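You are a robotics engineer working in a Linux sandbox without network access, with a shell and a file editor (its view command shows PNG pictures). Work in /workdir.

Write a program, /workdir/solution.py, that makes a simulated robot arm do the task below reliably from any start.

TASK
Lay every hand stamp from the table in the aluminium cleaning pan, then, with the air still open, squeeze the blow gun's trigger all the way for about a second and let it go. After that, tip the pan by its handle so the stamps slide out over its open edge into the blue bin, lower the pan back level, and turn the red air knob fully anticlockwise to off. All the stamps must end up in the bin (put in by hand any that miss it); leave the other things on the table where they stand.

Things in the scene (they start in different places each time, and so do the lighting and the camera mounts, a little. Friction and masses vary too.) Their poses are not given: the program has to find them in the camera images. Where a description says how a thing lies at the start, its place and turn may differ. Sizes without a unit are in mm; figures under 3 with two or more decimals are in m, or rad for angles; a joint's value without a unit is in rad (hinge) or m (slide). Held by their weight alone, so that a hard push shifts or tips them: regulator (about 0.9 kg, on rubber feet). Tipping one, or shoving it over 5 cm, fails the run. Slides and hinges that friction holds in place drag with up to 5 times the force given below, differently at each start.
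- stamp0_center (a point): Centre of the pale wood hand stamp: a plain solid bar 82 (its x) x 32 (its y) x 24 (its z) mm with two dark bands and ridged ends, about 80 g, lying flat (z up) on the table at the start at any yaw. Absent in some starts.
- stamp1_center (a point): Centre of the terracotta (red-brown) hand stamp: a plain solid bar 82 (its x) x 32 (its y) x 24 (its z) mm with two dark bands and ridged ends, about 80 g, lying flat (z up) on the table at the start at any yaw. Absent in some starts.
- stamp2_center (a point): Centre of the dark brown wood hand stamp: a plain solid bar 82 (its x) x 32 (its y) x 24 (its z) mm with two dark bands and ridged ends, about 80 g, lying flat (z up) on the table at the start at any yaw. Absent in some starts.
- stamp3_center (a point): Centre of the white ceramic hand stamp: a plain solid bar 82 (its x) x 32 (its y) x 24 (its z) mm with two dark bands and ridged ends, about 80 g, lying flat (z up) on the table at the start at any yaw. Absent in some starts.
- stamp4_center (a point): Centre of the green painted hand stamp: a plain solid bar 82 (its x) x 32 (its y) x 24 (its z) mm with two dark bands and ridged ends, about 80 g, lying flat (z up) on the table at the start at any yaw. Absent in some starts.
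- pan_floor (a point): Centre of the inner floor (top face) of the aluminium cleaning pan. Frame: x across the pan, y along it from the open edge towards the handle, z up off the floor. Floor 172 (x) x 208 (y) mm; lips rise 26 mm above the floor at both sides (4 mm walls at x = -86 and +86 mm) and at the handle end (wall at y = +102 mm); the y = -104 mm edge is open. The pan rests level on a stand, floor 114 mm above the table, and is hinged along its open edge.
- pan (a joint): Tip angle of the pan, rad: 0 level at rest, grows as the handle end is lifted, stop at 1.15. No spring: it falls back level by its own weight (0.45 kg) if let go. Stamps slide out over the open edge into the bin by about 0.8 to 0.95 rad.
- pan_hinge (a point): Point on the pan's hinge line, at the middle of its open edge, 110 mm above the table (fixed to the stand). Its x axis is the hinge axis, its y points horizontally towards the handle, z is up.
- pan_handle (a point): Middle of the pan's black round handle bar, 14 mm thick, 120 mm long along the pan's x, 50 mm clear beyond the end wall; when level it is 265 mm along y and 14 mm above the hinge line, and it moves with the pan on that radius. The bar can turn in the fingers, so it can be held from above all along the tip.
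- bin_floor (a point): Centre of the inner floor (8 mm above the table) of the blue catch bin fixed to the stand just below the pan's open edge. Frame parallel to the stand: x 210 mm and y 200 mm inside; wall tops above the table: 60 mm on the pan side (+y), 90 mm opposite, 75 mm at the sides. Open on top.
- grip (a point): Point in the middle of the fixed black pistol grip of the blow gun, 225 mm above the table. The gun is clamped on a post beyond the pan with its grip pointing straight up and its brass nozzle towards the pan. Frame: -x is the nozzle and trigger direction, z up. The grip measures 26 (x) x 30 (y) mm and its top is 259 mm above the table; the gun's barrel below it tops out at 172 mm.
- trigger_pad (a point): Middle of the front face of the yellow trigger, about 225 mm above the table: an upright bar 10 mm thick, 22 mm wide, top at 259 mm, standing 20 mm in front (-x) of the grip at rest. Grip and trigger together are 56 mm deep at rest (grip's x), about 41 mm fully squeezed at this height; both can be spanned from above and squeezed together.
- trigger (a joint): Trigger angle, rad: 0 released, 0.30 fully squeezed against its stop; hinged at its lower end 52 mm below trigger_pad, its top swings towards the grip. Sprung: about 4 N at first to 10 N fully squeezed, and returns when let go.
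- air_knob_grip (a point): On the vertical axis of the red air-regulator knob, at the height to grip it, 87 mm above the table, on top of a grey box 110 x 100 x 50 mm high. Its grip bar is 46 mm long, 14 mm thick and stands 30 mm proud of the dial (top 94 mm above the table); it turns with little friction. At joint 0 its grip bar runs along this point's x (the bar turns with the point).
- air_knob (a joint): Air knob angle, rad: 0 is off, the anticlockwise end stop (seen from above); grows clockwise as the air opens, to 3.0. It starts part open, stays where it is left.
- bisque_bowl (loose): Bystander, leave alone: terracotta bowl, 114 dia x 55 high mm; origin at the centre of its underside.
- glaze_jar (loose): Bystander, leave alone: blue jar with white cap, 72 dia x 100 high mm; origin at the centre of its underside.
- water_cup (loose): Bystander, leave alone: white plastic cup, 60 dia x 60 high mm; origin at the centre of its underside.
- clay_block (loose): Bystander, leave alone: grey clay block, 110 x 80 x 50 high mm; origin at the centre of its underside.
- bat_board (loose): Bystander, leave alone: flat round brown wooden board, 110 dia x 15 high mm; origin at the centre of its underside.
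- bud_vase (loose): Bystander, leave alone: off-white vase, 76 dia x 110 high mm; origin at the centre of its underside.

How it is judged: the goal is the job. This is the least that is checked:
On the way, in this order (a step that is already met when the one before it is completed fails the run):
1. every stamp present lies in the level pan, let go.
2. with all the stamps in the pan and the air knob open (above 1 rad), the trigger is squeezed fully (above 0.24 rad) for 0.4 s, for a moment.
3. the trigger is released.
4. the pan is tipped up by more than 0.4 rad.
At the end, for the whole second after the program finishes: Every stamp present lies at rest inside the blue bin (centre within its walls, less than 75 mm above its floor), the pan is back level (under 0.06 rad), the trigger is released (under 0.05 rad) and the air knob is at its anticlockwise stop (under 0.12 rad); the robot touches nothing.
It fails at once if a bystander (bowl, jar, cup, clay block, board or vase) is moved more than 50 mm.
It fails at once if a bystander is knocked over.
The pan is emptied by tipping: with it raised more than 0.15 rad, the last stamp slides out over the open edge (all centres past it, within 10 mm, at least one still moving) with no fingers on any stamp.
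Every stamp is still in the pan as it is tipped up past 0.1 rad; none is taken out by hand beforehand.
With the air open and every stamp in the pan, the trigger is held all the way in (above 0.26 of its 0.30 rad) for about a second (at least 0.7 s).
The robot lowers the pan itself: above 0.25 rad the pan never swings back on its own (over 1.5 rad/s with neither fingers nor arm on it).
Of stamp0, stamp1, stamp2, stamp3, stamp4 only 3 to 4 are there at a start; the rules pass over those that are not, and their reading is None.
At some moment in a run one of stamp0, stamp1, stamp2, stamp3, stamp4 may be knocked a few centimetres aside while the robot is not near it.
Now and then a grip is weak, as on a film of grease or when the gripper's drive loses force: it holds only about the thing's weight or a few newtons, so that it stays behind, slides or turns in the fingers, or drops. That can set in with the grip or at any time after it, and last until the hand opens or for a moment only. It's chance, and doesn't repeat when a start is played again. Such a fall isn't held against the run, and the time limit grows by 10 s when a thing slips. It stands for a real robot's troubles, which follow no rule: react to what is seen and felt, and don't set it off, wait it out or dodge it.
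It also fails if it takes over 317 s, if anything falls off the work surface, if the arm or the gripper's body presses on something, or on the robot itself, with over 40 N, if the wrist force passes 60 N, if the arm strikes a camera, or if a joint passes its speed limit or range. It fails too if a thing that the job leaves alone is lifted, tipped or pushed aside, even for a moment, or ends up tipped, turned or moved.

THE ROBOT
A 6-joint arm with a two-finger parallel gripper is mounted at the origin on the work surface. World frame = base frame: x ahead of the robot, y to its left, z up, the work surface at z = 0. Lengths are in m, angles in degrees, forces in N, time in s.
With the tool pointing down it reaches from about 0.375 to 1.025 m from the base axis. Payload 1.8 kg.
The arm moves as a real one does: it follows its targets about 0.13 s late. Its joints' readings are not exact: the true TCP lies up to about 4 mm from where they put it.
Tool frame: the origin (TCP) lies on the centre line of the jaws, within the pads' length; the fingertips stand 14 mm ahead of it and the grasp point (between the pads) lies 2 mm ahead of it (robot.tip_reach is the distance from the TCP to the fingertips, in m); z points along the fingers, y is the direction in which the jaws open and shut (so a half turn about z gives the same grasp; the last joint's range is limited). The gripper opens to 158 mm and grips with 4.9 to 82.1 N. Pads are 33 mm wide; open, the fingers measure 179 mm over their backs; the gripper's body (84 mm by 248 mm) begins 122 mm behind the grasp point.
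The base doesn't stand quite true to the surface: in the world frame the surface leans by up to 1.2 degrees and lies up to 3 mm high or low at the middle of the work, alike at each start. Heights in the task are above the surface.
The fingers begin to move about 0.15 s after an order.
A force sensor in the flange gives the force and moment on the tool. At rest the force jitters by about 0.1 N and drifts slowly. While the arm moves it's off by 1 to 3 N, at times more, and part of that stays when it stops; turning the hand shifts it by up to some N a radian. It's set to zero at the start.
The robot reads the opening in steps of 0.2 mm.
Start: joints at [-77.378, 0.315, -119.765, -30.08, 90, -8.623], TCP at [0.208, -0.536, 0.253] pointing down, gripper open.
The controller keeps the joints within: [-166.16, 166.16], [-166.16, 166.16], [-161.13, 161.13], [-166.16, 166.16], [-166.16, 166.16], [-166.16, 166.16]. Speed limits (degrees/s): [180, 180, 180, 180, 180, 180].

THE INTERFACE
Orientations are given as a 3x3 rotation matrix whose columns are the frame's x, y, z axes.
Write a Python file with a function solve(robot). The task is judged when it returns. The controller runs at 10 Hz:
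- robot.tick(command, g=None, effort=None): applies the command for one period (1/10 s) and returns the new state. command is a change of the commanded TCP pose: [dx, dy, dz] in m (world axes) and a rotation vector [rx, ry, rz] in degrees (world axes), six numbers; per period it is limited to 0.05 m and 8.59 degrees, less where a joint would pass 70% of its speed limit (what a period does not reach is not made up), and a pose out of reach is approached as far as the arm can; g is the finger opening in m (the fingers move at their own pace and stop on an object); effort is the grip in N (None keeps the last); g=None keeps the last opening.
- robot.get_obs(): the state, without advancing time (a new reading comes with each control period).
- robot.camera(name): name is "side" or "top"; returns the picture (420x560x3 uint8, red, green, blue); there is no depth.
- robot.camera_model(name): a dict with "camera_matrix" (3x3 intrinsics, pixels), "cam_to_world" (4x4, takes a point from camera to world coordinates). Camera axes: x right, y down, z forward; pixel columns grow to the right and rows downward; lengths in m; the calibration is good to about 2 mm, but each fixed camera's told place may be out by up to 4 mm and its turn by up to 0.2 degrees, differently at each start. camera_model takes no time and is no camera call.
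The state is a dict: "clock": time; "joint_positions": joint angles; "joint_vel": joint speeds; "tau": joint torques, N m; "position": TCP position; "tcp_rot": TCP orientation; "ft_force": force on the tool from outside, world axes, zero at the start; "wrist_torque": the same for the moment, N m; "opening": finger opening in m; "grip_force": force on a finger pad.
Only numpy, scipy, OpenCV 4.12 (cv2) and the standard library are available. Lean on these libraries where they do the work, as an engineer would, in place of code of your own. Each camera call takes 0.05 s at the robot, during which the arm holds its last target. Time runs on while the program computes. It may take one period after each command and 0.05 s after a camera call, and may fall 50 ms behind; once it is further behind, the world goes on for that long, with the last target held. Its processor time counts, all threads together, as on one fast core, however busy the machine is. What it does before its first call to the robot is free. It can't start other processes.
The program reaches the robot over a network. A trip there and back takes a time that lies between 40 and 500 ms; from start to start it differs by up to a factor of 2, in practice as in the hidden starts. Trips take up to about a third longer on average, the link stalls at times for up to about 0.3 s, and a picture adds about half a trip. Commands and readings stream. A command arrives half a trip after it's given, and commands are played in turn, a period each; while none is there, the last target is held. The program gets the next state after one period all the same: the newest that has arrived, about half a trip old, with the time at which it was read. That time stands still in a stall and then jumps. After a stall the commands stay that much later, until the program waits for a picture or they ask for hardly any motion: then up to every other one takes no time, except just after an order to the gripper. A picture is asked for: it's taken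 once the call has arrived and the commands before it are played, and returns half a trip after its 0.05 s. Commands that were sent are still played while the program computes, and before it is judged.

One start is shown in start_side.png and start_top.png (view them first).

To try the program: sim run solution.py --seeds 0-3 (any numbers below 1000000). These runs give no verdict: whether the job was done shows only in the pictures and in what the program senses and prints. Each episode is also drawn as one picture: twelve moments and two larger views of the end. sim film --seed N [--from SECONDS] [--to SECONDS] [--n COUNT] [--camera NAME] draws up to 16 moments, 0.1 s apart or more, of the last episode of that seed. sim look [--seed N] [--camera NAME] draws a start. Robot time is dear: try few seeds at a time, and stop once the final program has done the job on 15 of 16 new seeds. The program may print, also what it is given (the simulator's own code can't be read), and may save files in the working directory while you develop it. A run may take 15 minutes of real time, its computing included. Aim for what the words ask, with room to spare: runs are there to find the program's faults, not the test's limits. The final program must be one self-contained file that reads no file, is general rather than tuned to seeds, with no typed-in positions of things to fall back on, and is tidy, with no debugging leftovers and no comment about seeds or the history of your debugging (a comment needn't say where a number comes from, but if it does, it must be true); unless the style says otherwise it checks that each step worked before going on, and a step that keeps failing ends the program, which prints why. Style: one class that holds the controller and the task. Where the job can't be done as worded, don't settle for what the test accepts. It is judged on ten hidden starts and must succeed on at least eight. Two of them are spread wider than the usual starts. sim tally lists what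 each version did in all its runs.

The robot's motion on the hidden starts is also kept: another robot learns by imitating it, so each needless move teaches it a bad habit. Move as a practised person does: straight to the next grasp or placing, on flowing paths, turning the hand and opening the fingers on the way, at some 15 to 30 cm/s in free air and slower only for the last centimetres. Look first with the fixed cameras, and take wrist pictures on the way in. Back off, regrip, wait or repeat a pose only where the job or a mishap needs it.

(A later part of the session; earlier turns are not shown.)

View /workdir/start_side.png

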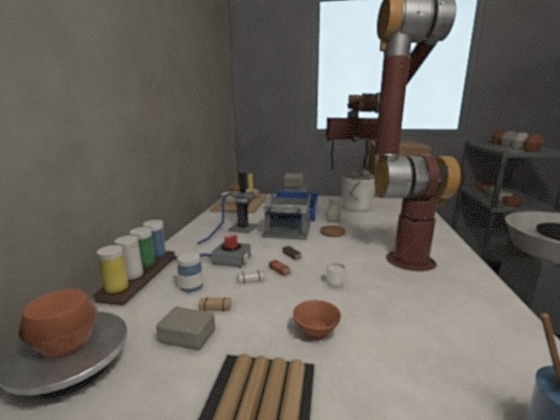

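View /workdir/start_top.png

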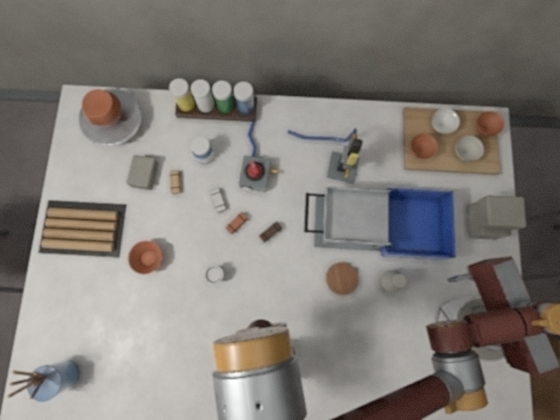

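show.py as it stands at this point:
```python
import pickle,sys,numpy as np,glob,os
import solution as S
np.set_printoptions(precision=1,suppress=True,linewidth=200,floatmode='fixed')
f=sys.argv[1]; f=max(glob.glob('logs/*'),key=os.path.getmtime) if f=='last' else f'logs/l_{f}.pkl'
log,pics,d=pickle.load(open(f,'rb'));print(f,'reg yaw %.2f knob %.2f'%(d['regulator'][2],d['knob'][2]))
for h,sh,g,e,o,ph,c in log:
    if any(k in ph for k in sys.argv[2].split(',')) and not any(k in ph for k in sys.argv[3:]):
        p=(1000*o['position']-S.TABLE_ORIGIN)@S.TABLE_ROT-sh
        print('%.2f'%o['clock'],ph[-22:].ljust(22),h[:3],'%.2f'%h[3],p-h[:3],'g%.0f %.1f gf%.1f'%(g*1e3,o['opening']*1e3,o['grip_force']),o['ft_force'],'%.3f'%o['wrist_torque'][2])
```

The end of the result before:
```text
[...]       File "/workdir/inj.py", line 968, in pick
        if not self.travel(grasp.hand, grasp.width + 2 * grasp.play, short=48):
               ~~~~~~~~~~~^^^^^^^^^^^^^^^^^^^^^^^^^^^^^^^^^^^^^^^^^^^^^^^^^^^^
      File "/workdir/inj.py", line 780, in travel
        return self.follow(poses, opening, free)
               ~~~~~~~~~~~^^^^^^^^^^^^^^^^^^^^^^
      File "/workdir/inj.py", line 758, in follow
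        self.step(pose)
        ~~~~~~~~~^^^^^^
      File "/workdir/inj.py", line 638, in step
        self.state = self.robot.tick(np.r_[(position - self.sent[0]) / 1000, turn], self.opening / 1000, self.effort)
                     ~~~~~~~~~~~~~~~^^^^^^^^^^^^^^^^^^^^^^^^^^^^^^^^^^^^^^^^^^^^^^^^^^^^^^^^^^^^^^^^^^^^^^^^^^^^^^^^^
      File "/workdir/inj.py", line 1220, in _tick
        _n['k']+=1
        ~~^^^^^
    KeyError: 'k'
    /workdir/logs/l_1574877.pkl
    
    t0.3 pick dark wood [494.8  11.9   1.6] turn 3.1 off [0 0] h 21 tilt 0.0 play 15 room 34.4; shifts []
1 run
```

```bash
cd /workdir && sed -i "s/^_n={}/_n={'k':0}/" inj1.py; (cat trial.py inj1.py; echo "FAULTS=[('lay',1,1,4,.040),('lay',3,8,9,.040),('swing',1,8,10,.03),('trig',1,8,11,.055),('knob',1,8,14,.03)]") > inj.py; sim run inj.py --seeds 8
```

```text
seed 8: ran (82.41 s, 1.72 s of it while the program computed)
  peaks (forces smoothed over 0.04 s; joint_speed as a share of its limit): {'wrist_N': 15.03, 'joint_speed': 0.47}
  printed:
    /workdir/logs/l_1574877.pkl
    
    t0.3 pick dark wood [494.8  11.9   1.6] turn 3.1 off [0 0] h 21 tilt 0.0 play 15 room 34.4; like 0.90; w 32.0
    INJECT lay 1 t5.4
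    mishap with the dark wood stamp: looking again
    
    t9.3 pick dark wood [493.5  12.5   1.6] turn 3.1 off [0 0] h 21 tilt 0.0 play 15 room 34.6; like 0.97; w 32.0
    t16.3 pick terracotta [502.  195.7   0.9] turn 3.1 off [0 0] h 21 tilt 0.0 play 15 room inf; like 0.97; w 32.0
    INJECT lay 3 t20.2
    mishap with the terracotta stamp: looking again
    
    t24.0 pick terracotta [456.1 158.7   0.6] turn 3.1 off [0 0] h 21 tilt 0.0 play 15 room inf; like 0.99; w 23.9
    t31.3 pick green [349.7 427.9   1.9] turn 4.7 off [ 0.   13.05] h 23 tilt -0.4 play 15 room 11.4; like 0.97; w 82.0mishap with the green stamp: looking again
    
    t41.2 pick green [299.  413.3   1.8] turn 4.7 off [0. 0.] h 21 tilt 0.0 play 15 room 36.9; like 0.88; w 82.2
    INJECT trig 1 t53.1
    
    INJECT swing 1 t58.9
    the handle slipped: taking it again
    
    INJECT knob 1 t72.2
    the knob's stop was not reached: gripping again
    the knob's stop was not reached: gripping again
    the knob's stop was not reached: gripping again
    the knob's stop was not reached: gripping again
    giving up the air knob could not be turned to its stop
    shifts [[0.4, 0.0], [0.0, -1.8], [0.7, -0.4], [0.4, -2.3]]
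seed 8 drawn, picture: /workdir/pics/film_45_8.png
1 run
```

```bash
cd /workdir && python3 show.py last shut_air | cut -c1-170; python3 show.py last move_stamps | awk '$1>33 && $1<39'
```

View /workdir/pics/film_45_8.png

```text
logs/l_1574877.pkl reg yaw -0.15 knob 0.98
68.55 air/travel/follow/step [468.5 -55.5 119.6] 0.08 [ 4.5 -1.8 -1.2] g44 43.7 gf0.0 [9.1 0.4 0.2] -0.079
68.65 air/travel/follow/step [468.5 -55.5 131.5] 0.08 [  2.1  -1.0 -14.8] g44 44.0 gf0.0 [ 8.8 -0.0 -0.3] -0.079
68.74 air/travel/follow/step [469.5 -54.7 145.4] 0.06 [  0.7  -1.4 -29.1] g44 44.0 gf0.0 [ 8.9 -0.2 -0.7] -0.078
68.85 air/travel/follow/step [474.7 -50.6 152.2] -0.01 [ -8.3  -4.5 -33.6] g44 44.0 gf0.0 [ 7.4  0.7 -1.8] -0.092
68.94 air/travel/follow/step [482.6 -44.3 156.7] -0.11 [-17.7  -9.7 -29.5] g44 44.0 gf0.0 [ 8.0 -0.3 -1.5] -0.090
69.05 air/travel/follow/step [492.3 -36.6 160.0] -0.24 [-22.6 -16.2 -17.7] g44 44.0 gf0.0 [8.2 0.3 0.8] -0.072
69.14 air/travel/follow/step [502.1 -28.9 162.1] -0.37 [-27.9 -20.4 -13.2] g44 44.0 gf0.0 [ 8.0 -2.1 -0.9] -0.067
69.23 air/travel/follow/step [511.9 -21.1 163.5] -0.50 [-31.4 -22.8  -9.5] g44 44.0 gf0.0 [ 4.5 -1.5  0.9] -0.079
69.33 air/travel/follow/step [521.7 -13.3 164.4] -0.63 [-30.6 -23.5  -5.1] g44 44.0 gf0.0 [ 5.8 -0.7  1.6] -0.069
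69.44 air/travel/follow/step [531.5  -5.6 165.0] -0.76 [-30.4 -22.7  -3.6] g44 44.0 gf0.0 [ 5.2 -0.3  0.0] -0.072
69.53 air/travel/follow/step [541.3   2.2 165.4] -0.89 [-31.3 -23.5  -2.8] g44 44.0 gf0.0 [ 3.5 -0.6 -1.0] -0.080
69.65 air/travel/follow/step [551.1   9.9 165.5] -1.02 [-29.8 -22.3  -1.9] g44 44.0 gf0.0 [ 3.4 -0.9 -0.7] -0.073
69.74 air/travel/follow/step [560.9  17.7 165.4] -1.15 [-30.7 -23.0  -1.4] g44 44.0 gf0.0 [ 2.6 -1.9 -0.7] -0.047
69.85 air/travel/follow/step [570.7  25.4 164.8] -1.28 [-29.9 -22.5  -0.6] g44 44.0 gf0.0 [ 1.7 -1.2 -1.9] -0.023
69.94 air/travel/follow/step [580.5  33.2 163.7] -1.41 [-30.8 -23.2   0.5] g44 44.0 gf0.0 [ 1.8  0.4 -0.1] -0.022
70.04 air/travel/follow/step [590.3  41.0 162.0] -1.54 [-30.8 -23.2   2.0] g44 44.0 gf0.0 [ 0.4 -0.5 -0.7] -0.011
70.15 air/travel/follow/step [600.1  48.7 159.3] -1.67 [-30.0 -22.7   3.9] g44 44.0 gf0.0 [0.9 1.2 0.2] 0.011
70.24 air/travel/follow/step [609.9  56.5 155.4] -1.79 [-30.8 -23.4   6.7] g44 44.0 gf0.0 [-1.8  0.6 -0.3] 0.030
70.35 air/travel/follow/step [619.7  64.2 149.4] -1.92 [-30.0 -22.8  10.5] g44 44.0 gf0.0 [-0.6  1.7 -0.2] 0.034
70.44 air/travel/follow/step [628.0  70.8 141.1] -2.03 [-29.9 -22.4  15.8] g44 44.0 gf0.0 [-2.3  1.6 -0.2] 0.050
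70.55 air/travel/follow/step [634.1  75.6 130.4] -2.12 [-26.8 -18.8  21.0] g44 44.0 gf0.0 [-2.0  2.6  0.2] 0.055
70.65 air/travel/follow/step [637.6  78.4 113.9] -2.16 [-21.4 -14.1  30.7] g44 44.0 gf0.0 [-3.2  4.0  0.6] 0.085
70.75 air/travel/follow/step [637.7  78.5 102.9] -2.16 [-13.2  -8.0  33.4] g44 44.0 gf0.0 [-2.7  5.1  0.5] 0.092
70.85 air/travel/follow/step [637.7  78.5  95.9] -2.16 [-7.0 -3.3 28.8] g44 44.0 gf0.0 [-2.5  5.6  0.8] 0.106
70.93 air/travel/follow/step [637.7  78.5  88.9] -2.16 [-5.2 -1.3 22.8] g44 44.0 gf0.0 [-3.9  5.4 -1.7] 0.110
71.05 air/travel/follow/step [637.7  78.5  85.0] -2.16 [-0.6 -0.6 16.7] g44 44.0 gf0.0 [-2.4  5.3  0.5] 0.120
71.15 for_grip/wait_for/step [637.7  78.5  85.0] -2.16 [ 1.2 -0.3 10.7] g8 44.0 gf0.0 [-2.8  6.0  0.8] 0.110
71.25 for_grip/wait_for/step [637.7  78.5  85.0] -2.16 [-0.1 -0.2  3.3] g8 44.0 gf0.0 [-2.5  5.7  0.1] 0.115
71.34 for_grip/wait_for/step [637.7  78.5  85.0] -2.16 [-0.5 -0.0 -0.1] g8 44.0 gf0.0 [-2.0  6.2 -0.3] 0.094
71.45 for_grip/wait_for/step [637.7  78.5  85.0] -2.16 [ 0.3 -0.0 -0.0] g8 27.7 gf0.0 [-1.6  6.0 -0.0] 0.109
71.55 for_grip/wait_for/step [637.7  78.5  85.0] -2.16 [0.6 0.1 0.2] g8 14.1 gf6.0 [-2.5  6.1  1.1] 0.149
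71.65 hut_air/turn_knob/step [637.7  78.5  85.0] -2.12 [0.6 0.1 0.2] g8 14.1 gf6.0 [-2.7  6.6  1.4] 0.148
71.74 hut_air/turn_knob/step [637.7  78.5  85.0] -2.04 [0.5 0.1 0.2] g8 14.1 gf6.0 [-2.7  6.7  1.0] 0.146
71.85 hut_air/turn_knob/step [637.7  78.5  85.0] -1.93 [0.6 0.1 0.2] g8 13.9 gf6.0 [-2.1  6.1  1.0] 0.058
71.95 hut_air/turn_knob/step [637.7  78.5  85.0] -1.82 [0.5 0.1 0.2] g8 13.9 gf6.0 [-2.5  5.6  0.5] 0.056
72.05 hut_air/turn_knob/step [637.7  78.5  85.0] -1.71 [0.6 0.1 0.2] g8 13.9 gf6.0 [-0.9  6.4  0.5] 0.051
72.15 hut_air/turn_knob/step [637.7  78.5  85.0] -1.60 [ 0.7 -0.0  0.2] g8 13.9 gf6.0 [-0.3  4.8  0.4] 0.033
72.25 hut_air/turn_knob/step [637.7  78.5  85.0] -1.49 [ 0.6 -0.0  0.2] g8 13.9 gf6.0 [ 0.4  5.0 -0.2] 0.017
72.35 hut_air/turn_knob/step [637.7  78.5  85.0] -1.38 [ 0.7 -0.1  0.2] g30 13.9 gf6.0 [0.2 2.0 0.2] -0.004
72.44 hut_air/turn_knob/step [637.7  78.5  85.0] -1.27 [ 0.7 -0.1  0.3] g30 13.9 gf6.0 [ 0.2  1.9 -1.3] -0.004
72.55 hut_air/turn_knob/step [637.7  78.5  85.0] -1.16 [ 0.7 -0.1  0.2] g30 13.9 gf6.0 [ 0.8  2.0 -0.5] -0.021
72.65 hut_air/turn_knob/step [637.7  78.5  85.0] -1.05 [-0.1  0.2 -0.4] g30 26.1 gf0.0 [-0.2  1.8 -0.3] 0.017
72.75 /open_to/wait_for/step [637.7  78.5  85.0] -1.05 [-0.0  0.0 -0.2] g40 29.6 gf0.0 [-0.2  1.3  0.3] -0.000
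72.84 /open_to/wait_for/step [637.7  78.5  85.0] -1.05 [-0.2  0.1 -0.4] g40 29.9 gf0.0 [ 0.6 -0.2  0.5] -0.011
72.95 /open_to/wait_for/step [637.7  78.5  85.0] -1.05 [-0.1  0.0 -0.3] g40 29.9 gf0.0 [ 0.9 -0.3  0.5] 0.006
73.05 /open_to/wait_for/step [637.7  78.5  85.0] -1.05 [-0.2  0.0 -0.4] g40 38.0 gf0.0 [ 1.2 -0.2 -0.4] -0.024
73.13 o_straight/follow/step [637.7  78.5  85.0] -1.07 [-0.1  0.0 -0.3] g40 39.7 gf0.0 [ 1.6 -0.2  0.0] -0.024
73.25 o_straight/follow/step [637.7  78.5  85.0] -1.12 [-0.2  0.1 -0.7] g40 39.9 gf0.0 [ 1.3 -0.3 -0.5] -0.023
73.34 o_straight/follow/step [637.7  78.5  85.0] -1.20 [-0.3  0.1 -0.9] g40 39.9 gf0.0 [ 0.7 -0.5  0.1] -0.019
73.45 o_straight/follow/step [637.7  78.5  85.0] -1.31 [-0.3  0.0 -0.9] g40 39.9 gf0.0 [ 0.8 -0.9  0.1] -0.011
73.55 o_straight/follow/step [637.7  78.5  85.0] -1.43 [-0.3  0.0 -0.9] g40 39.9 gf0.0 [ 1.2  0.5 -0.1] -0.012
73.65 o_straight/follow/step [637.7  78.5  85.0] -1.54 [-0.3  0.0 -0.9] g40 39.9 gf0.0 [-1.2  0.2  0.0] -0.005
73.74 o_straight/follow/step [637.7  78.5  85.0] -1.62 [-0.4  0.1 -0.9] g40 39.9 gf0.0 [-0.1  1.2  0.3] -0.005
73.84 o_straight/follow/step [637.7  78.5  85.0] -1.66 [-0.3  0.0 -0.9] g40 39.9 gf0.0 [-0.8  0.9  0.6] 0.019
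73.94 o_straight/follow/step [637.7  78.5  85.0] -1.69 [-0.3  0.1 -0.9] g40 39.9 gf0.0 [-2.2  1.6 -0.3] 0.040
74.05 o_straight/follow/step [637.7  78.5  85.0] -1.72 [-0.4  0.0 -0.9] g40 39.9 gf0.0 [-1.5  2.7 -0.6] 0.046
74.15 o_straight/follow/step [637.7  78.5  85.0] -1.74 [-0.3  0.1 -0.9] g40 39.9 gf0.0 [-2.2  3.1 -0.4] 0.054
74.23 for_grip/wait_for/step [637.7  78.5  85.0] -1.74 [-0.3  0.1 -0.9] g8 39.9 gf0.0 [-2.3  3.3 -0.2] 0.052
74.35 for_grip/wait_for/step [637.7  78.5  85.0] -1.74 [-0.3  0.1 -0.9] g8 39.9 gf0.0 [-2.2  2.6 -0.2] 0.049
74.45 for_grip/wait_for/step [637.7  78.5  85.0] -1.74 [-0.4  0.2 -0.9] g8 39.9 gf0.0 [-2.0  2.6  0.2] 0.058
74.54 for_grip/wait_for/step [637.7  78.5  85.0] -1.74 [-0.3  0.1 -0.9] g8 25.8 gf0.0 [-1.9  2.6  0.1] 0.052
74.60 for_grip/wait_for/step [637.7  78.5  85.0] -1.74 [-0.1  0.6 -0.7] g8 13.9 gf9.6 [-1.8  4.2  1.2] 0.127
74.74 hut_air/turn_knob/step [637.7  78.5  85.0] -1.70 [-0.1  0.6 -0.7] g8 14.1 gf6.0 [-2.0  3.2  0.2] 0.081
74.84 hut_air/turn_knob/step [637.7  78.5  85.0] -1.62 [-0.1  0.6 -0.7] g8 14.1 gf6.0 [-1.3  3.7  0.6] 0.104
74.95 hut_air/turn_knob/step [637.7  78.5  85.0] -1.51 [-0.1  0.6 -0.7] g8 14.1 gf6.0 [-1.8  3.0  0.5] -0.006
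75.04 hut_air/turn_knob/step [637.7  78.5  85.0] -1.40 [-0.1  0.6 -0.7] g8 14.1 gf6.0 [-2.0  3.3 -1.3] 0.000
75.14 hut_air/turn_knob/step [637.7  78.5  85.0] -1.29 [-0.1  0.6 -0.7] g8 14.1 gf6.0 [-0.8  3.1 -0.4] -0.028
75.24 hut_air/turn_knob/step [637.7  78.5  85.0] -1.18 [-0.1  0.6 -0.7] g8 14.1 gf6.0 [ 0.9  1.5 -1.1] -0.026
75.35 hut_air/turn_knob/step [637.7  78.5  85.0] -1.07 [-0.0  0.6 -0.7] g8 14.1 gf6.0 [ 0.3  1.7 -1.5] -0.043
75.44 hut_air/turn_knob/step [637.7  78.5  85.0] -0.96 [ 0.0  0.6 -0.7] g8 14.1 gf6.0 [ 1.9  2.2 -2.1] -0.040
75.54 hut_air/turn_knob/step [637.7  78.5  85.0] -0.85 [-0.0  0.6 -0.7] g8 14.1 gf6.0 [ 3.2  0.8 -2.6] -0.060
75.62 hut_air/turn_knob/step [637.7  78.5  85.0] -0.74 [ 0.0  0.6 -0.7] g8 14.1 gf6.0 [ 3.1  0.0 -2.3] -0.079
75.75 hut_air/turn_knob/step [637.7  78.5  85.0] -0.63 [ 0.0  0.6 -0.7] g8 13.9 gf6.0 [ 3.8  0.0 -1.7] -0.091
75.85 hut_air/turn_knob/step [637.7  78.5  85.0] -0.52 [-0.1  0.6 -0.7] g8 13.9 gf6.0 [ 4.9  1.5 -1.6] -0.118
75.95 hut_air/turn_knob/step [637.7  78.5  85.0] -0.41 [-0.0  0.6 -0.7] g8 13.9 gf6.0 [ 5.6  1.4 -1.6] -0.111
76.05 hut_air/turn_knob/step [637.7  78.5  85.0] -0.33 [-0.0  0.7 -0.7] g8 13.9 gf6.0 [ 5.9  0.7 -0.7] -0.125
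76.15 hut_air/turn_knob/step [637.7  78.5  85.0] -0.28 [-0.0  0.7 -0.7] g8 13.9 gf6.0 [ 6.2 -0.6 -1.7] -0.120
76.24 hut_air/turn_knob/step [637.7  78.5  85.0] -0.24 [-0.0  0.7 -0.7] g8 13.9 gf6.0 [ 7.5  0.7 -1.3] -0.126
76.34 hut_air/turn_knob/step [637.7  78.5  85.0] -0.20 [-0.0  0.7 -0.7] g8 13.9 gf6.0 [ 8.1 -0.4 -2.1] -0.113
76.44 hut_air/turn_knob/step [637.7  78.5  85.0] -0.17 [-0.0  0.7 -0.7] g8 13.9 gf6.0 [ 8.6  0.4 -1.7] -0.148
76.55 hut_air/turn_knob/step [637.7  78.5  85.0] -0.13 [-0.0  0.8 -0.7] g8 13.9 gf6.0 [ 9.1  0.6 -1.4] -0.148
76.64 hut_air/turn_knob/step [637.7  78.5  85.0] -0.10 [-0.0  0.7 -0.7] g8 13.9 gf6.0 [ 7.9  0.7 -1.7] -0.132
76.75 hut_air/turn_knob/step [637.7  78.5  85.0] -0.06 [-0.0  0.7 -0.7] g8 14.1 gf6.0 [ 8.3 -0.1 -0.5] -0.263
76.84 hut_air/turn_knob/step [637.7  78.5  85.0] -0.03 [-0.2  0.4 -0.7] g8 14.1 gf6.0 [7.6 0.0 0.7] -0.288
76.95 hut_air/turn_knob/step [637.7  78.5  85.0] 0.01 [-0.1  0.2 -0.7] g8 14.1 gf6.0 [ 7.9 -0.2  0.4] -0.277
77.04 hut_air/turn_knob/step [637.7  78.5  85.0] 0.04 [-0.1  0.2 -0.7] g8 14.1 gf6.0 [8.7 0.8 0.7] -0.286
77.15 hut_air/turn_knob/step [637.7  78.5  85.0] 0.08 [-0.2  0.2 -0.7] g8 14.1 gf6.0 [ 8.1 -0.1  0.9] -0.272
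77.25 hut_air/turn_knob/step [637.7  78.5  85.0] 0.11 [-0.2  0.3 -0.7] g8 14.1 gf6.0 [8.6 0.3 0.2] -0.285
77.34 hut_air/turn_knob/step [637.7  78.5  85.0] 0.15 [-0.2  0.3 -0.7] g8 14.1 gf6.0 [ 8.3 -0.0  0.1] -0.272
77.45 hut_air/turn_knob/step [637.7  78.5  85.0] 0.18 [-0.1  0.2 -0.7] g8 14.1 gf6.0 [8.5 0.5 0.4] -0.274
77.55 hut_air/turn_knob/step [637.7  78.5  85.0] 0.22 [-0.2  0.2 -0.7] g8 14.1 gf6.0 [8.9 0.2 0.7] -0.271
77.65 hut_air/turn_knob/step [637.7  78.5  85.0] 0.25 [-0.1  0.2 -0.7] g8 14.1 gf6.0 [9.4 0.5 0.3] -0.264
77.75 hut_air/turn_knob/step [637.7  78.5  85.0] 0.29 [-0.2  0.3 -0.7] g8 14.1 gf6.0 [ 9.0  0.7 -0.4] -0.263
77.84 hut_air/turn_knob/step [637.7  78.5  85.0] 0.32 [-0.2  0.3 -0.7] g8 14.1 gf6.0 [9.5 0.6 1.0] -0.267
77.95 /open_to/wait_for/step [637.7  78.5  85.0] 0.32 [-0.2  0.3 -0.7] g40 14.1 gf6.0 [9.5 1.7 0.4] -0.271
78.04 /open_to/wait_for/step [637.7  78.5  85.0] 0.32 [-0.2  0.3 -0.7] g40 14.1 gf6.0 [10.3  2.0 -0.2] -0.275
78.15 /open_to/wait_for/step [637.7  78.5  85.0] 0.32 [-0.1  0.3 -0.7] g40 14.1 gf6.0 [10.2  1.0  0.2] -0.258
78.24 /open_to/wait_for/step [637.7  78.5  85.0] 0.32 [-0.4  0.4 -1.0] g40 28.2 gf0.0 [10.4  1.6 -0.8] -0.074
78.35 /open_to/wait_for/step [637.7  78.5  85.0] 0.32 [-0.2  0.3 -0.8] g40 38.7 gf0.0 [10.1  1.0 -0.1] -0.080
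78.45 o_straight/follow/step [637.7  78.5  85.0] 0.31 [-0.5  0.2 -1.0] g40 39.9 gf0.0 [ 9.6  1.5 -0.7] -0.071
78.55 o_straight/follow/step [637.7  78.5  85.0] 0.28 [-0.2  0.1 -0.8] g40 39.9 gf0.0 [ 9.9  1.3 -0.6] -0.067
78.64 o_straight/follow/step [637.7  78.5  85.0] 0.25 [-0.4  0.2 -0.9] g40 39.9 gf0.0 [ 9.4  1.8 -0.4] -0.058
78.74 o_straight/follow/step [637.7  78.5  85.0] 0.23 [-0.2  0.2 -0.8] g40 39.9 gf0.0 [ 9.8  1.4 -0.6] -0.086
78.85 o_straight/follow/step [637.7  78.5  85.0] 0.21 [-0.3  0.1 -0.9] g40 39.9 gf0.0 [10.0  0.9 -0.4] -0.079
78.94 for_grip/wait_for/step [637.7  78.5  85.0] 0.21 [-0.3  0.2 -0.8] g8 39.9 gf0.0 [9.2 1.0 0.4] -0.075
79.05 for_grip/wait_for/step [637.7  78.5  85.0] 0.21 [-0.4  0.1 -0.9] g8 39.9 gf0.0 [9.4 1.3 0.1] -0.085
79.15 for_grip/wait_for/step [637.7  78.5  85.0] 0.21 [-0.3  0.1 -0.8] g8 39.9 gf0.0 [ 9.5  1.0 -0.1] -0.082
79.25 for_grip/wait_for/step [637.7  78.5  85.0] 0.21 [-0.3  0.1 -0.9] g8 23.7 gf0.0 [ 9.2  1.3 -0.3] -0.083
79.35 for_grip/wait_for/step [637.7  78.5  85.0] 0.21 [-0.3  0.2 -0.8] g8 14.1 gf6.0 [ 9.2  1.5 -0.5] -0.047
79.43 /open_to/wait_for/step [637.7  78.5  85.0] 0.21 [-0.3  0.1 -0.8] g40 14.1 gf6.0 [ 9.4  1.1 -0.6] -0.035
79.55 /open_to/wait_for/step [637.7  78.5  85.0] 0.21 [-0.3  0.2 -0.9] g40 14.1 gf6.0 [ 9.1  1.1 -0.2] -0.050
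79.62 /open_to/wait_for/step [637.7  78.5  85.0] 0.21 [-0.3  0.2 -0.8] g40 14.1 gf6.0 [ 9.1  1.6 -0.4] -0.033
79.74 /open_to/wait_for/step [637.7  78.5  85.0] 0.21 [-0.3 -0.0 -0.9] g40 28.2 gf0.0 [ 9.0  1.6 -0.4] -0.081
79.84 /open_to/wait_for/step [637.7  78.5  85.0] 0.21 [-0.4  0.1 -0.9] g40 38.5 gf0.0 [ 8.6  0.9 -0.3] -0.074
79.95 o_straight/follow/step [637.7  78.5  85.0] 0.21 [-0.3  0.0 -0.9] g40 39.9 gf0.0 [ 8.7  0.7 -0.4] -0.073
80.05 for_grip/wait_for/step [637.7  78.5  85.0] 0.21 [-0.3  0.1 -0.9] g8 39.9 gf0.0 [ 9.0  0.9 -0.1] -0.080
80.14 for_grip/wait_for/step [637.7  78.5  85.0] 0.21 [-0.3  0.0 -0.8] g8 39.9 gf0.0 [8.9 1.2 0.0] -0.078
80.25 for_grip/wait_for/step [637.7  78.5  85.0] 0.21 [-0.3  0.0 -0.9] g8 39.9 gf0.0 [8.9 1.4 0.1] -0.078
80.33 for_grip/wait_for/step [637.7  78.5  85.0] 0.21 [-0.3  0.0 -0.9] g8 28.0 gf0.0 [ 9.0  0.8 -0.3] -0.078
80.45 for_grip/wait_for/step [637.7  78.5  85.0] 0.21 [-0.3  0.1 -0.9] g8 13.9 gf6.0 [9.0 1.2 0.1] -0.062
80.53 /open_to/wait_for/step [637.7  78.5  85.0] 0.21 [-0.3  0.2 -0.9] g40 13.9 gf6.0 [9.0 1.0 0.3] -0.047
80.64 /open_to/wait_for/step [637.7  78.5  85.0] 0.21 [-0.3  0.2 -0.9] g40 13.9 gf6.0 [8.7 1.6 0.2] -0.051
80.74 /open_to/wait_for/step [637.7  78.5  85.0] 0.21 [-0.3  0.2 -0.9] g40 13.9 gf6.0 [ 8.9  1.2 -0.2] -0.056
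80.85 /open_to/wait_for/step [637.7  78.5  85.0] 0.21 [-0.3 -0.0 -0.8] g40 30.1 gf0.0 [ 9.4  1.1 -0.2] -0.088
80.95 /open_to/wait_for/step [637.7  78.5  85.0] 0.21 [-0.3  0.1 -0.9] g40 38.7 gf0.0 [ 9.0  1.7 -0.1] -0.085
33.03 ick/travel/follow/step [425.6  63.1 150.6] -1.65 [ 17.9 -54.1   5.4] g112 112.1 gf0.0 [-1.4  4.8  1.9] 0.086
33.14 ick/travel/follow/step [417.5  86.2 147.8] -1.52 [ 17.5 -52.0   5.2] g112 112.1 gf0.0 [-2.1  4.1  1.0] 0.070
33.24 ick/travel/follow/step [409.4 109.3 145.1] -1.39 [ 17.7 -52.0   5.3] g112 112.1 gf0.0 [-0.9  3.5  0.4] 0.056
33.34 ick/travel/follow/step [401.3 132.4 142.3] -1.26 [ 18.0 -51.9   5.3] g112 112.1 gf0.0 [-2.1  3.1  0.7] 0.033
33.43 ick/travel/follow/step [393.2 155.5 139.5] -1.14 [ 18.9 -53.8   6.0] g112 112.1 gf0.0 [-1.3  2.9  0.3] 0.027
33.54 ick/travel/follow/step [385.1 178.6 136.8] -1.01 [ 19.5 -51.4   8.0] g112 112.1 gf0.0 [-0.3  1.3  2.0] 0.015
33.63 ick/travel/follow/step [377.0 201.7 134.0] -0.88 [ 20.5 -53.1   8.5] g112 112.1 gf0.0 [0.8 0.6 0.9] -0.002
33.73 ick/travel/follow/step [368.9 224.8 131.2] -0.75 [ 20.6 -53.0   8.5] g112 112.1 gf0.0 [ 0.5 -1.6  0.9] -0.029
33.84 ick/travel/follow/step [360.7 247.9 128.5] -0.62 [ 20.3 -50.8   8.4] g112 112.1 gf0.0 [ 2.6 -1.1  0.1] -0.039
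33.94 ick/travel/follow/step [352.6 271.0 125.7] -0.49 [ 20.5 -50.5   8.4] g112 112.1 gf0.0 [ 2.3 -0.2  0.3] -0.041
34.04 ick/travel/follow/step [344.5 294.1 122.9] -0.36 [ 20.8 -50.2   8.5] g112 112.1 gf0.0 [ 3.1 -0.8  0.6] -0.067
34.13 ick/travel/follow/step [336.6 317.3 119.6] -0.24 [ 21.5 -51.9   9.2] g112 112.1 gf0.0 [ 4.4 -1.5  2.0] -0.060
34.23 ick/travel/follow/step [329.2 340.6 115.3] -0.11 [ 21.1 -51.8  10.8] g112 112.1 gf0.0 [3.7 0.1 1.3] -0.070
34.33 ick/travel/follow/step [322.4 364.1 109.3] 0.02 [ 20.6 -52.1  13.8] g112 112.1 gf0.0 [ 6.3 -0.9  1.0] -0.080
34.44 ick/travel/follow/step [317.1 386.3 101.0] 0.14 [ 18.4 -49.0  17.8] g112 112.1 gf0.0 [6.6 0.4 2.2] -0.066
34.54 ick/travel/follow/step [314.8 404.3  90.1] 0.24 [ 12.7 -45.0  21.2] g112 112.1 gf0.0 [6.0 1.1 1.7] -0.072
34.64 ick/travel/follow/step [316.2 415.4  77.0] 0.29 [  5.0 -35.2  24.9] g112 112.1 gf0.0 [6.9 1.7 1.4] -0.058
34.74 ick/travel/follow/step [319.5 418.5  67.1] 0.30 [ -0.4 -20.0  24.5] g112 112.1 gf0.0 [6.0 2.3 2.3] -0.025
35.02 o_straight/follow/step [323.2 419.7  57.7] 0.30 [-1.5 -4.5  8.6] g112 112.1 gf0.0 [7.9 1.2 0.8] -0.052
35.12 o_straight/follow/step [328.2 421.2  45.5] 0.30 [-5.3 -3.3 21.5] g112 112.1 gf0.0 [7.8 1.0 2.7] -0.070
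35.21 o_straight/follow/step [331.0 422.1  38.4] 0.30 [-6.2 -2.2 21.4] g112 112.1 gf0.0 [7.9 1.0 2.1] -0.105
35.32 o_straight/follow/step [333.5 422.8  32.3] 0.30 [-6.9 -0.2 14.7] g112 112.1 gf0.0 [7.6 1.6 0.9] -0.049
35.42 o_straight/follow/step [335.9 423.6  26.3] 0.30 [-6.8  0.4 12.5] g112 112.1 gf0.0 [8.3 2.0 2.4] -0.067
35.52 o_straight/follow/step [337.2 424.0  23.1] 0.30 [-5.3  0.7  9.5] g112 112.1 gf0.0 [8.8 0.9 1.7] -0.057
35.62 ve_stamps/_p/pick/step [337.2 424.0  23.1] 0.30 [-2.7  0.6  3.4] g60 112.1 gf0.0 [8.4 0.8 0.3] -0.056
35.70 ve_stamps/_p/pick/step [337.2 424.0  23.1] 0.30 [-1.3  0.4  0.3] g60 112.1 gf0.0 [ 8.3  1.9 -0.0] -0.070
35.98 for_grip/wait_for/step [337.2 424.0  23.1] 0.30 [-0.1  0.2 -0.2] g60 82.0 gf12.0 [8.3 1.4 1.1] -0.065
36.16 lay/travel/follow/step [333.4 423.1  23.8] 0.30 [ 3.9  1.0 -0.9] g60 82.0 gf7.5 [8.0 1.6 1.6] -0.048
36.26 lay/travel/follow/step [322.8 420.7  25.6] 0.30 [14.5  3.4 -2.7] g60 82.0 gf7.5 [8.0 2.0 0.7] -0.069
36.36 lay/travel/follow/step [314.2 419.2  35.0] 0.30 [ 22.1   4.0 -11.4] g60 82.0 gf7.5 [11.7  2.5  1.6] -0.092
36.46 lay/travel/follow/step [306.0 418.2  53.6] 0.30 [ 19.1   1.4 -29.8] g60 82.0 gf7.5 [ 7.0  0.9 -3.4] -0.068
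36.56 lay/travel/follow/step [296.5 417.2  79.1] 0.30 [ 20.0   1.3 -44.0] g60 81.7 gf7.5 [ 8.4  1.2 -1.2] -0.065
36.65 lay/travel/follow/step [288.9 414.1 103.1] 0.30 [ 19.9   3.8 -52.8] g60 80.3 gf7.2 [ 7.7  1.3 -0.9] -0.037
36.76 lay/travel/follow/step [286.7 403.9 121.0] 0.29 [ 12.9  13.4 -45.1] g60 62.4 gf0.0 [8.5 1.4 1.5] -0.027
36.86 l/settle/wait_for/step [286.7 403.9 121.0] 0.29 [  6.0  10.8 -20.0] g60 60.2 gf0.0 [6.2 3.0 2.3] -0.002
36.95 l/settle/wait_for/step [286.7 403.9 121.0] 0.29 [ 2.5  5.0 -1.9] g60 60.0 gf0.0 [ 7.7 -1.4  5.5] -0.158
37.05 ain/travel/follow/step [285.3 403.6 124.8] 0.29 [ 2.5  2.3 -1.3] g60 60.0 gf0.0 [10.1 -0.4  2.6] -0.180
37.15 ain/travel/follow/step [281.3 402.9 135.9] 0.29 [  4.6   1.3 -15.0] g60 60.0 gf0.0 [9.5 0.6 0.6] -0.090
37.25 ain/travel/follow/step [277.5 400.5 148.2] 0.29 [  7.0   2.5 -25.6] g60 60.0 gf0.0 [ 7.6  2.3 -0.4] -0.043
37.36 ain/travel/follow/step [279.9 388.4 157.0] 0.29 [  2.5  13.0 -24.2] g60 60.0 gf0.0 [8.1 2.3 0.8] -0.042
37.46 ain/travel/follow/step [287.2 367.7 165.1] 0.29 [ -7.4  30.9 -19.7] g60 60.0 gf0.0 [8.5 2.5 1.7] -0.040
37.56 ain/travel/follow/step [297.7 342.0 172.2] 0.29 [-17.7  46.6 -16.9] g60 60.0 gf0.0 [5.5 4.0 1.8] 0.007
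37.63 ain/travel/follow/step [309.1 316.0 178.0] 0.29 [-25.0  58.9 -16.5] g60 60.0 gf0.0 [ 6.7  3.4 -0.3] -0.015
37.76 ain/travel/follow/step [320.7 290.0 182.9] 0.29 [-25.6  56.3 -12.3] g60 60.0 gf0.0 [7.6 2.8 0.3] -0.020
37.86 ain/travel/follow/step [332.4 264.0 187.4] 0.29 [-26.5  57.2 -11.2] g60 60.0 gf0.0 [9.4 0.7 1.6] -0.075
37.96 ain/travel/follow/step [343.9 237.8 191.9] 0.29 [-26.6  57.6 -10.6] g60 60.0 gf0.0 [8.0 1.7 0.5] -0.080
38.05 ain/travel/follow/step [355.1 211.5 196.2] 0.29 [-27.2  60.0 -10.7] g60 60.0 gf0.0 [8.4 2.8 1.7] -0.076
38.14 ain/travel/follow/step [366.0 185.0 200.5] 0.29 [-27.6  62.5 -11.1] g60 60.0 gf0.0 [9.9 0.8 1.7] -0.086
38.25 ain/travel/follow/step [376.4 158.4 204.6] 0.29 [-26.5  60.4 -11.4] g60 60.0 gf0.0 [8.8 1.9 2.1] -0.090
38.36 ain/travel/follow/step [386.3 131.5 208.8] 0.29 [-27.6  58.0 -14.6] g60 60.0 gf0.0 [8.8 1.0 0.6] -0.073
38.46 ain/travel/follow/step [395.7 104.5 212.8] 0.29 [-26.2  58.9 -14.1] g60 60.0 gf0.0 [8.7 0.8 0.7] -0.083
38.55 ain/travel/follow/step [404.5  77.2 216.9] 0.29 [-25.8  61.9 -14.5] g60 60.0 gf0.0 [10.2  3.2 -0.8] -0.088
38.66 ain/travel/follow/step [412.8  49.8 220.9] 0.29 [-23.8  60.4 -14.4] g60 60.0 gf0.0 [9.2 2.2 1.4] -0.082
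38.74 ain/travel/follow/step [420.5  22.2 225.0] 0.29 [-24.0  65.7 -15.1] g60 60.0 gf0.0 [9.8 1.7 0.3] -0.086
38.85 ain/travel/follow/step [427.6  -5.5 229.0] 0.29 [-22.0  64.0 -13.9] g60 60.0 gf0.0 [9.3 1.0 0.2] -0.091
38.95 ain/travel/follow/step [434.1 -33.4 233.1] 0.29 [-20.1  64.6 -12.5] g60 60.0 gf0.0 [8.4 1.1 1.8] -0.099
```

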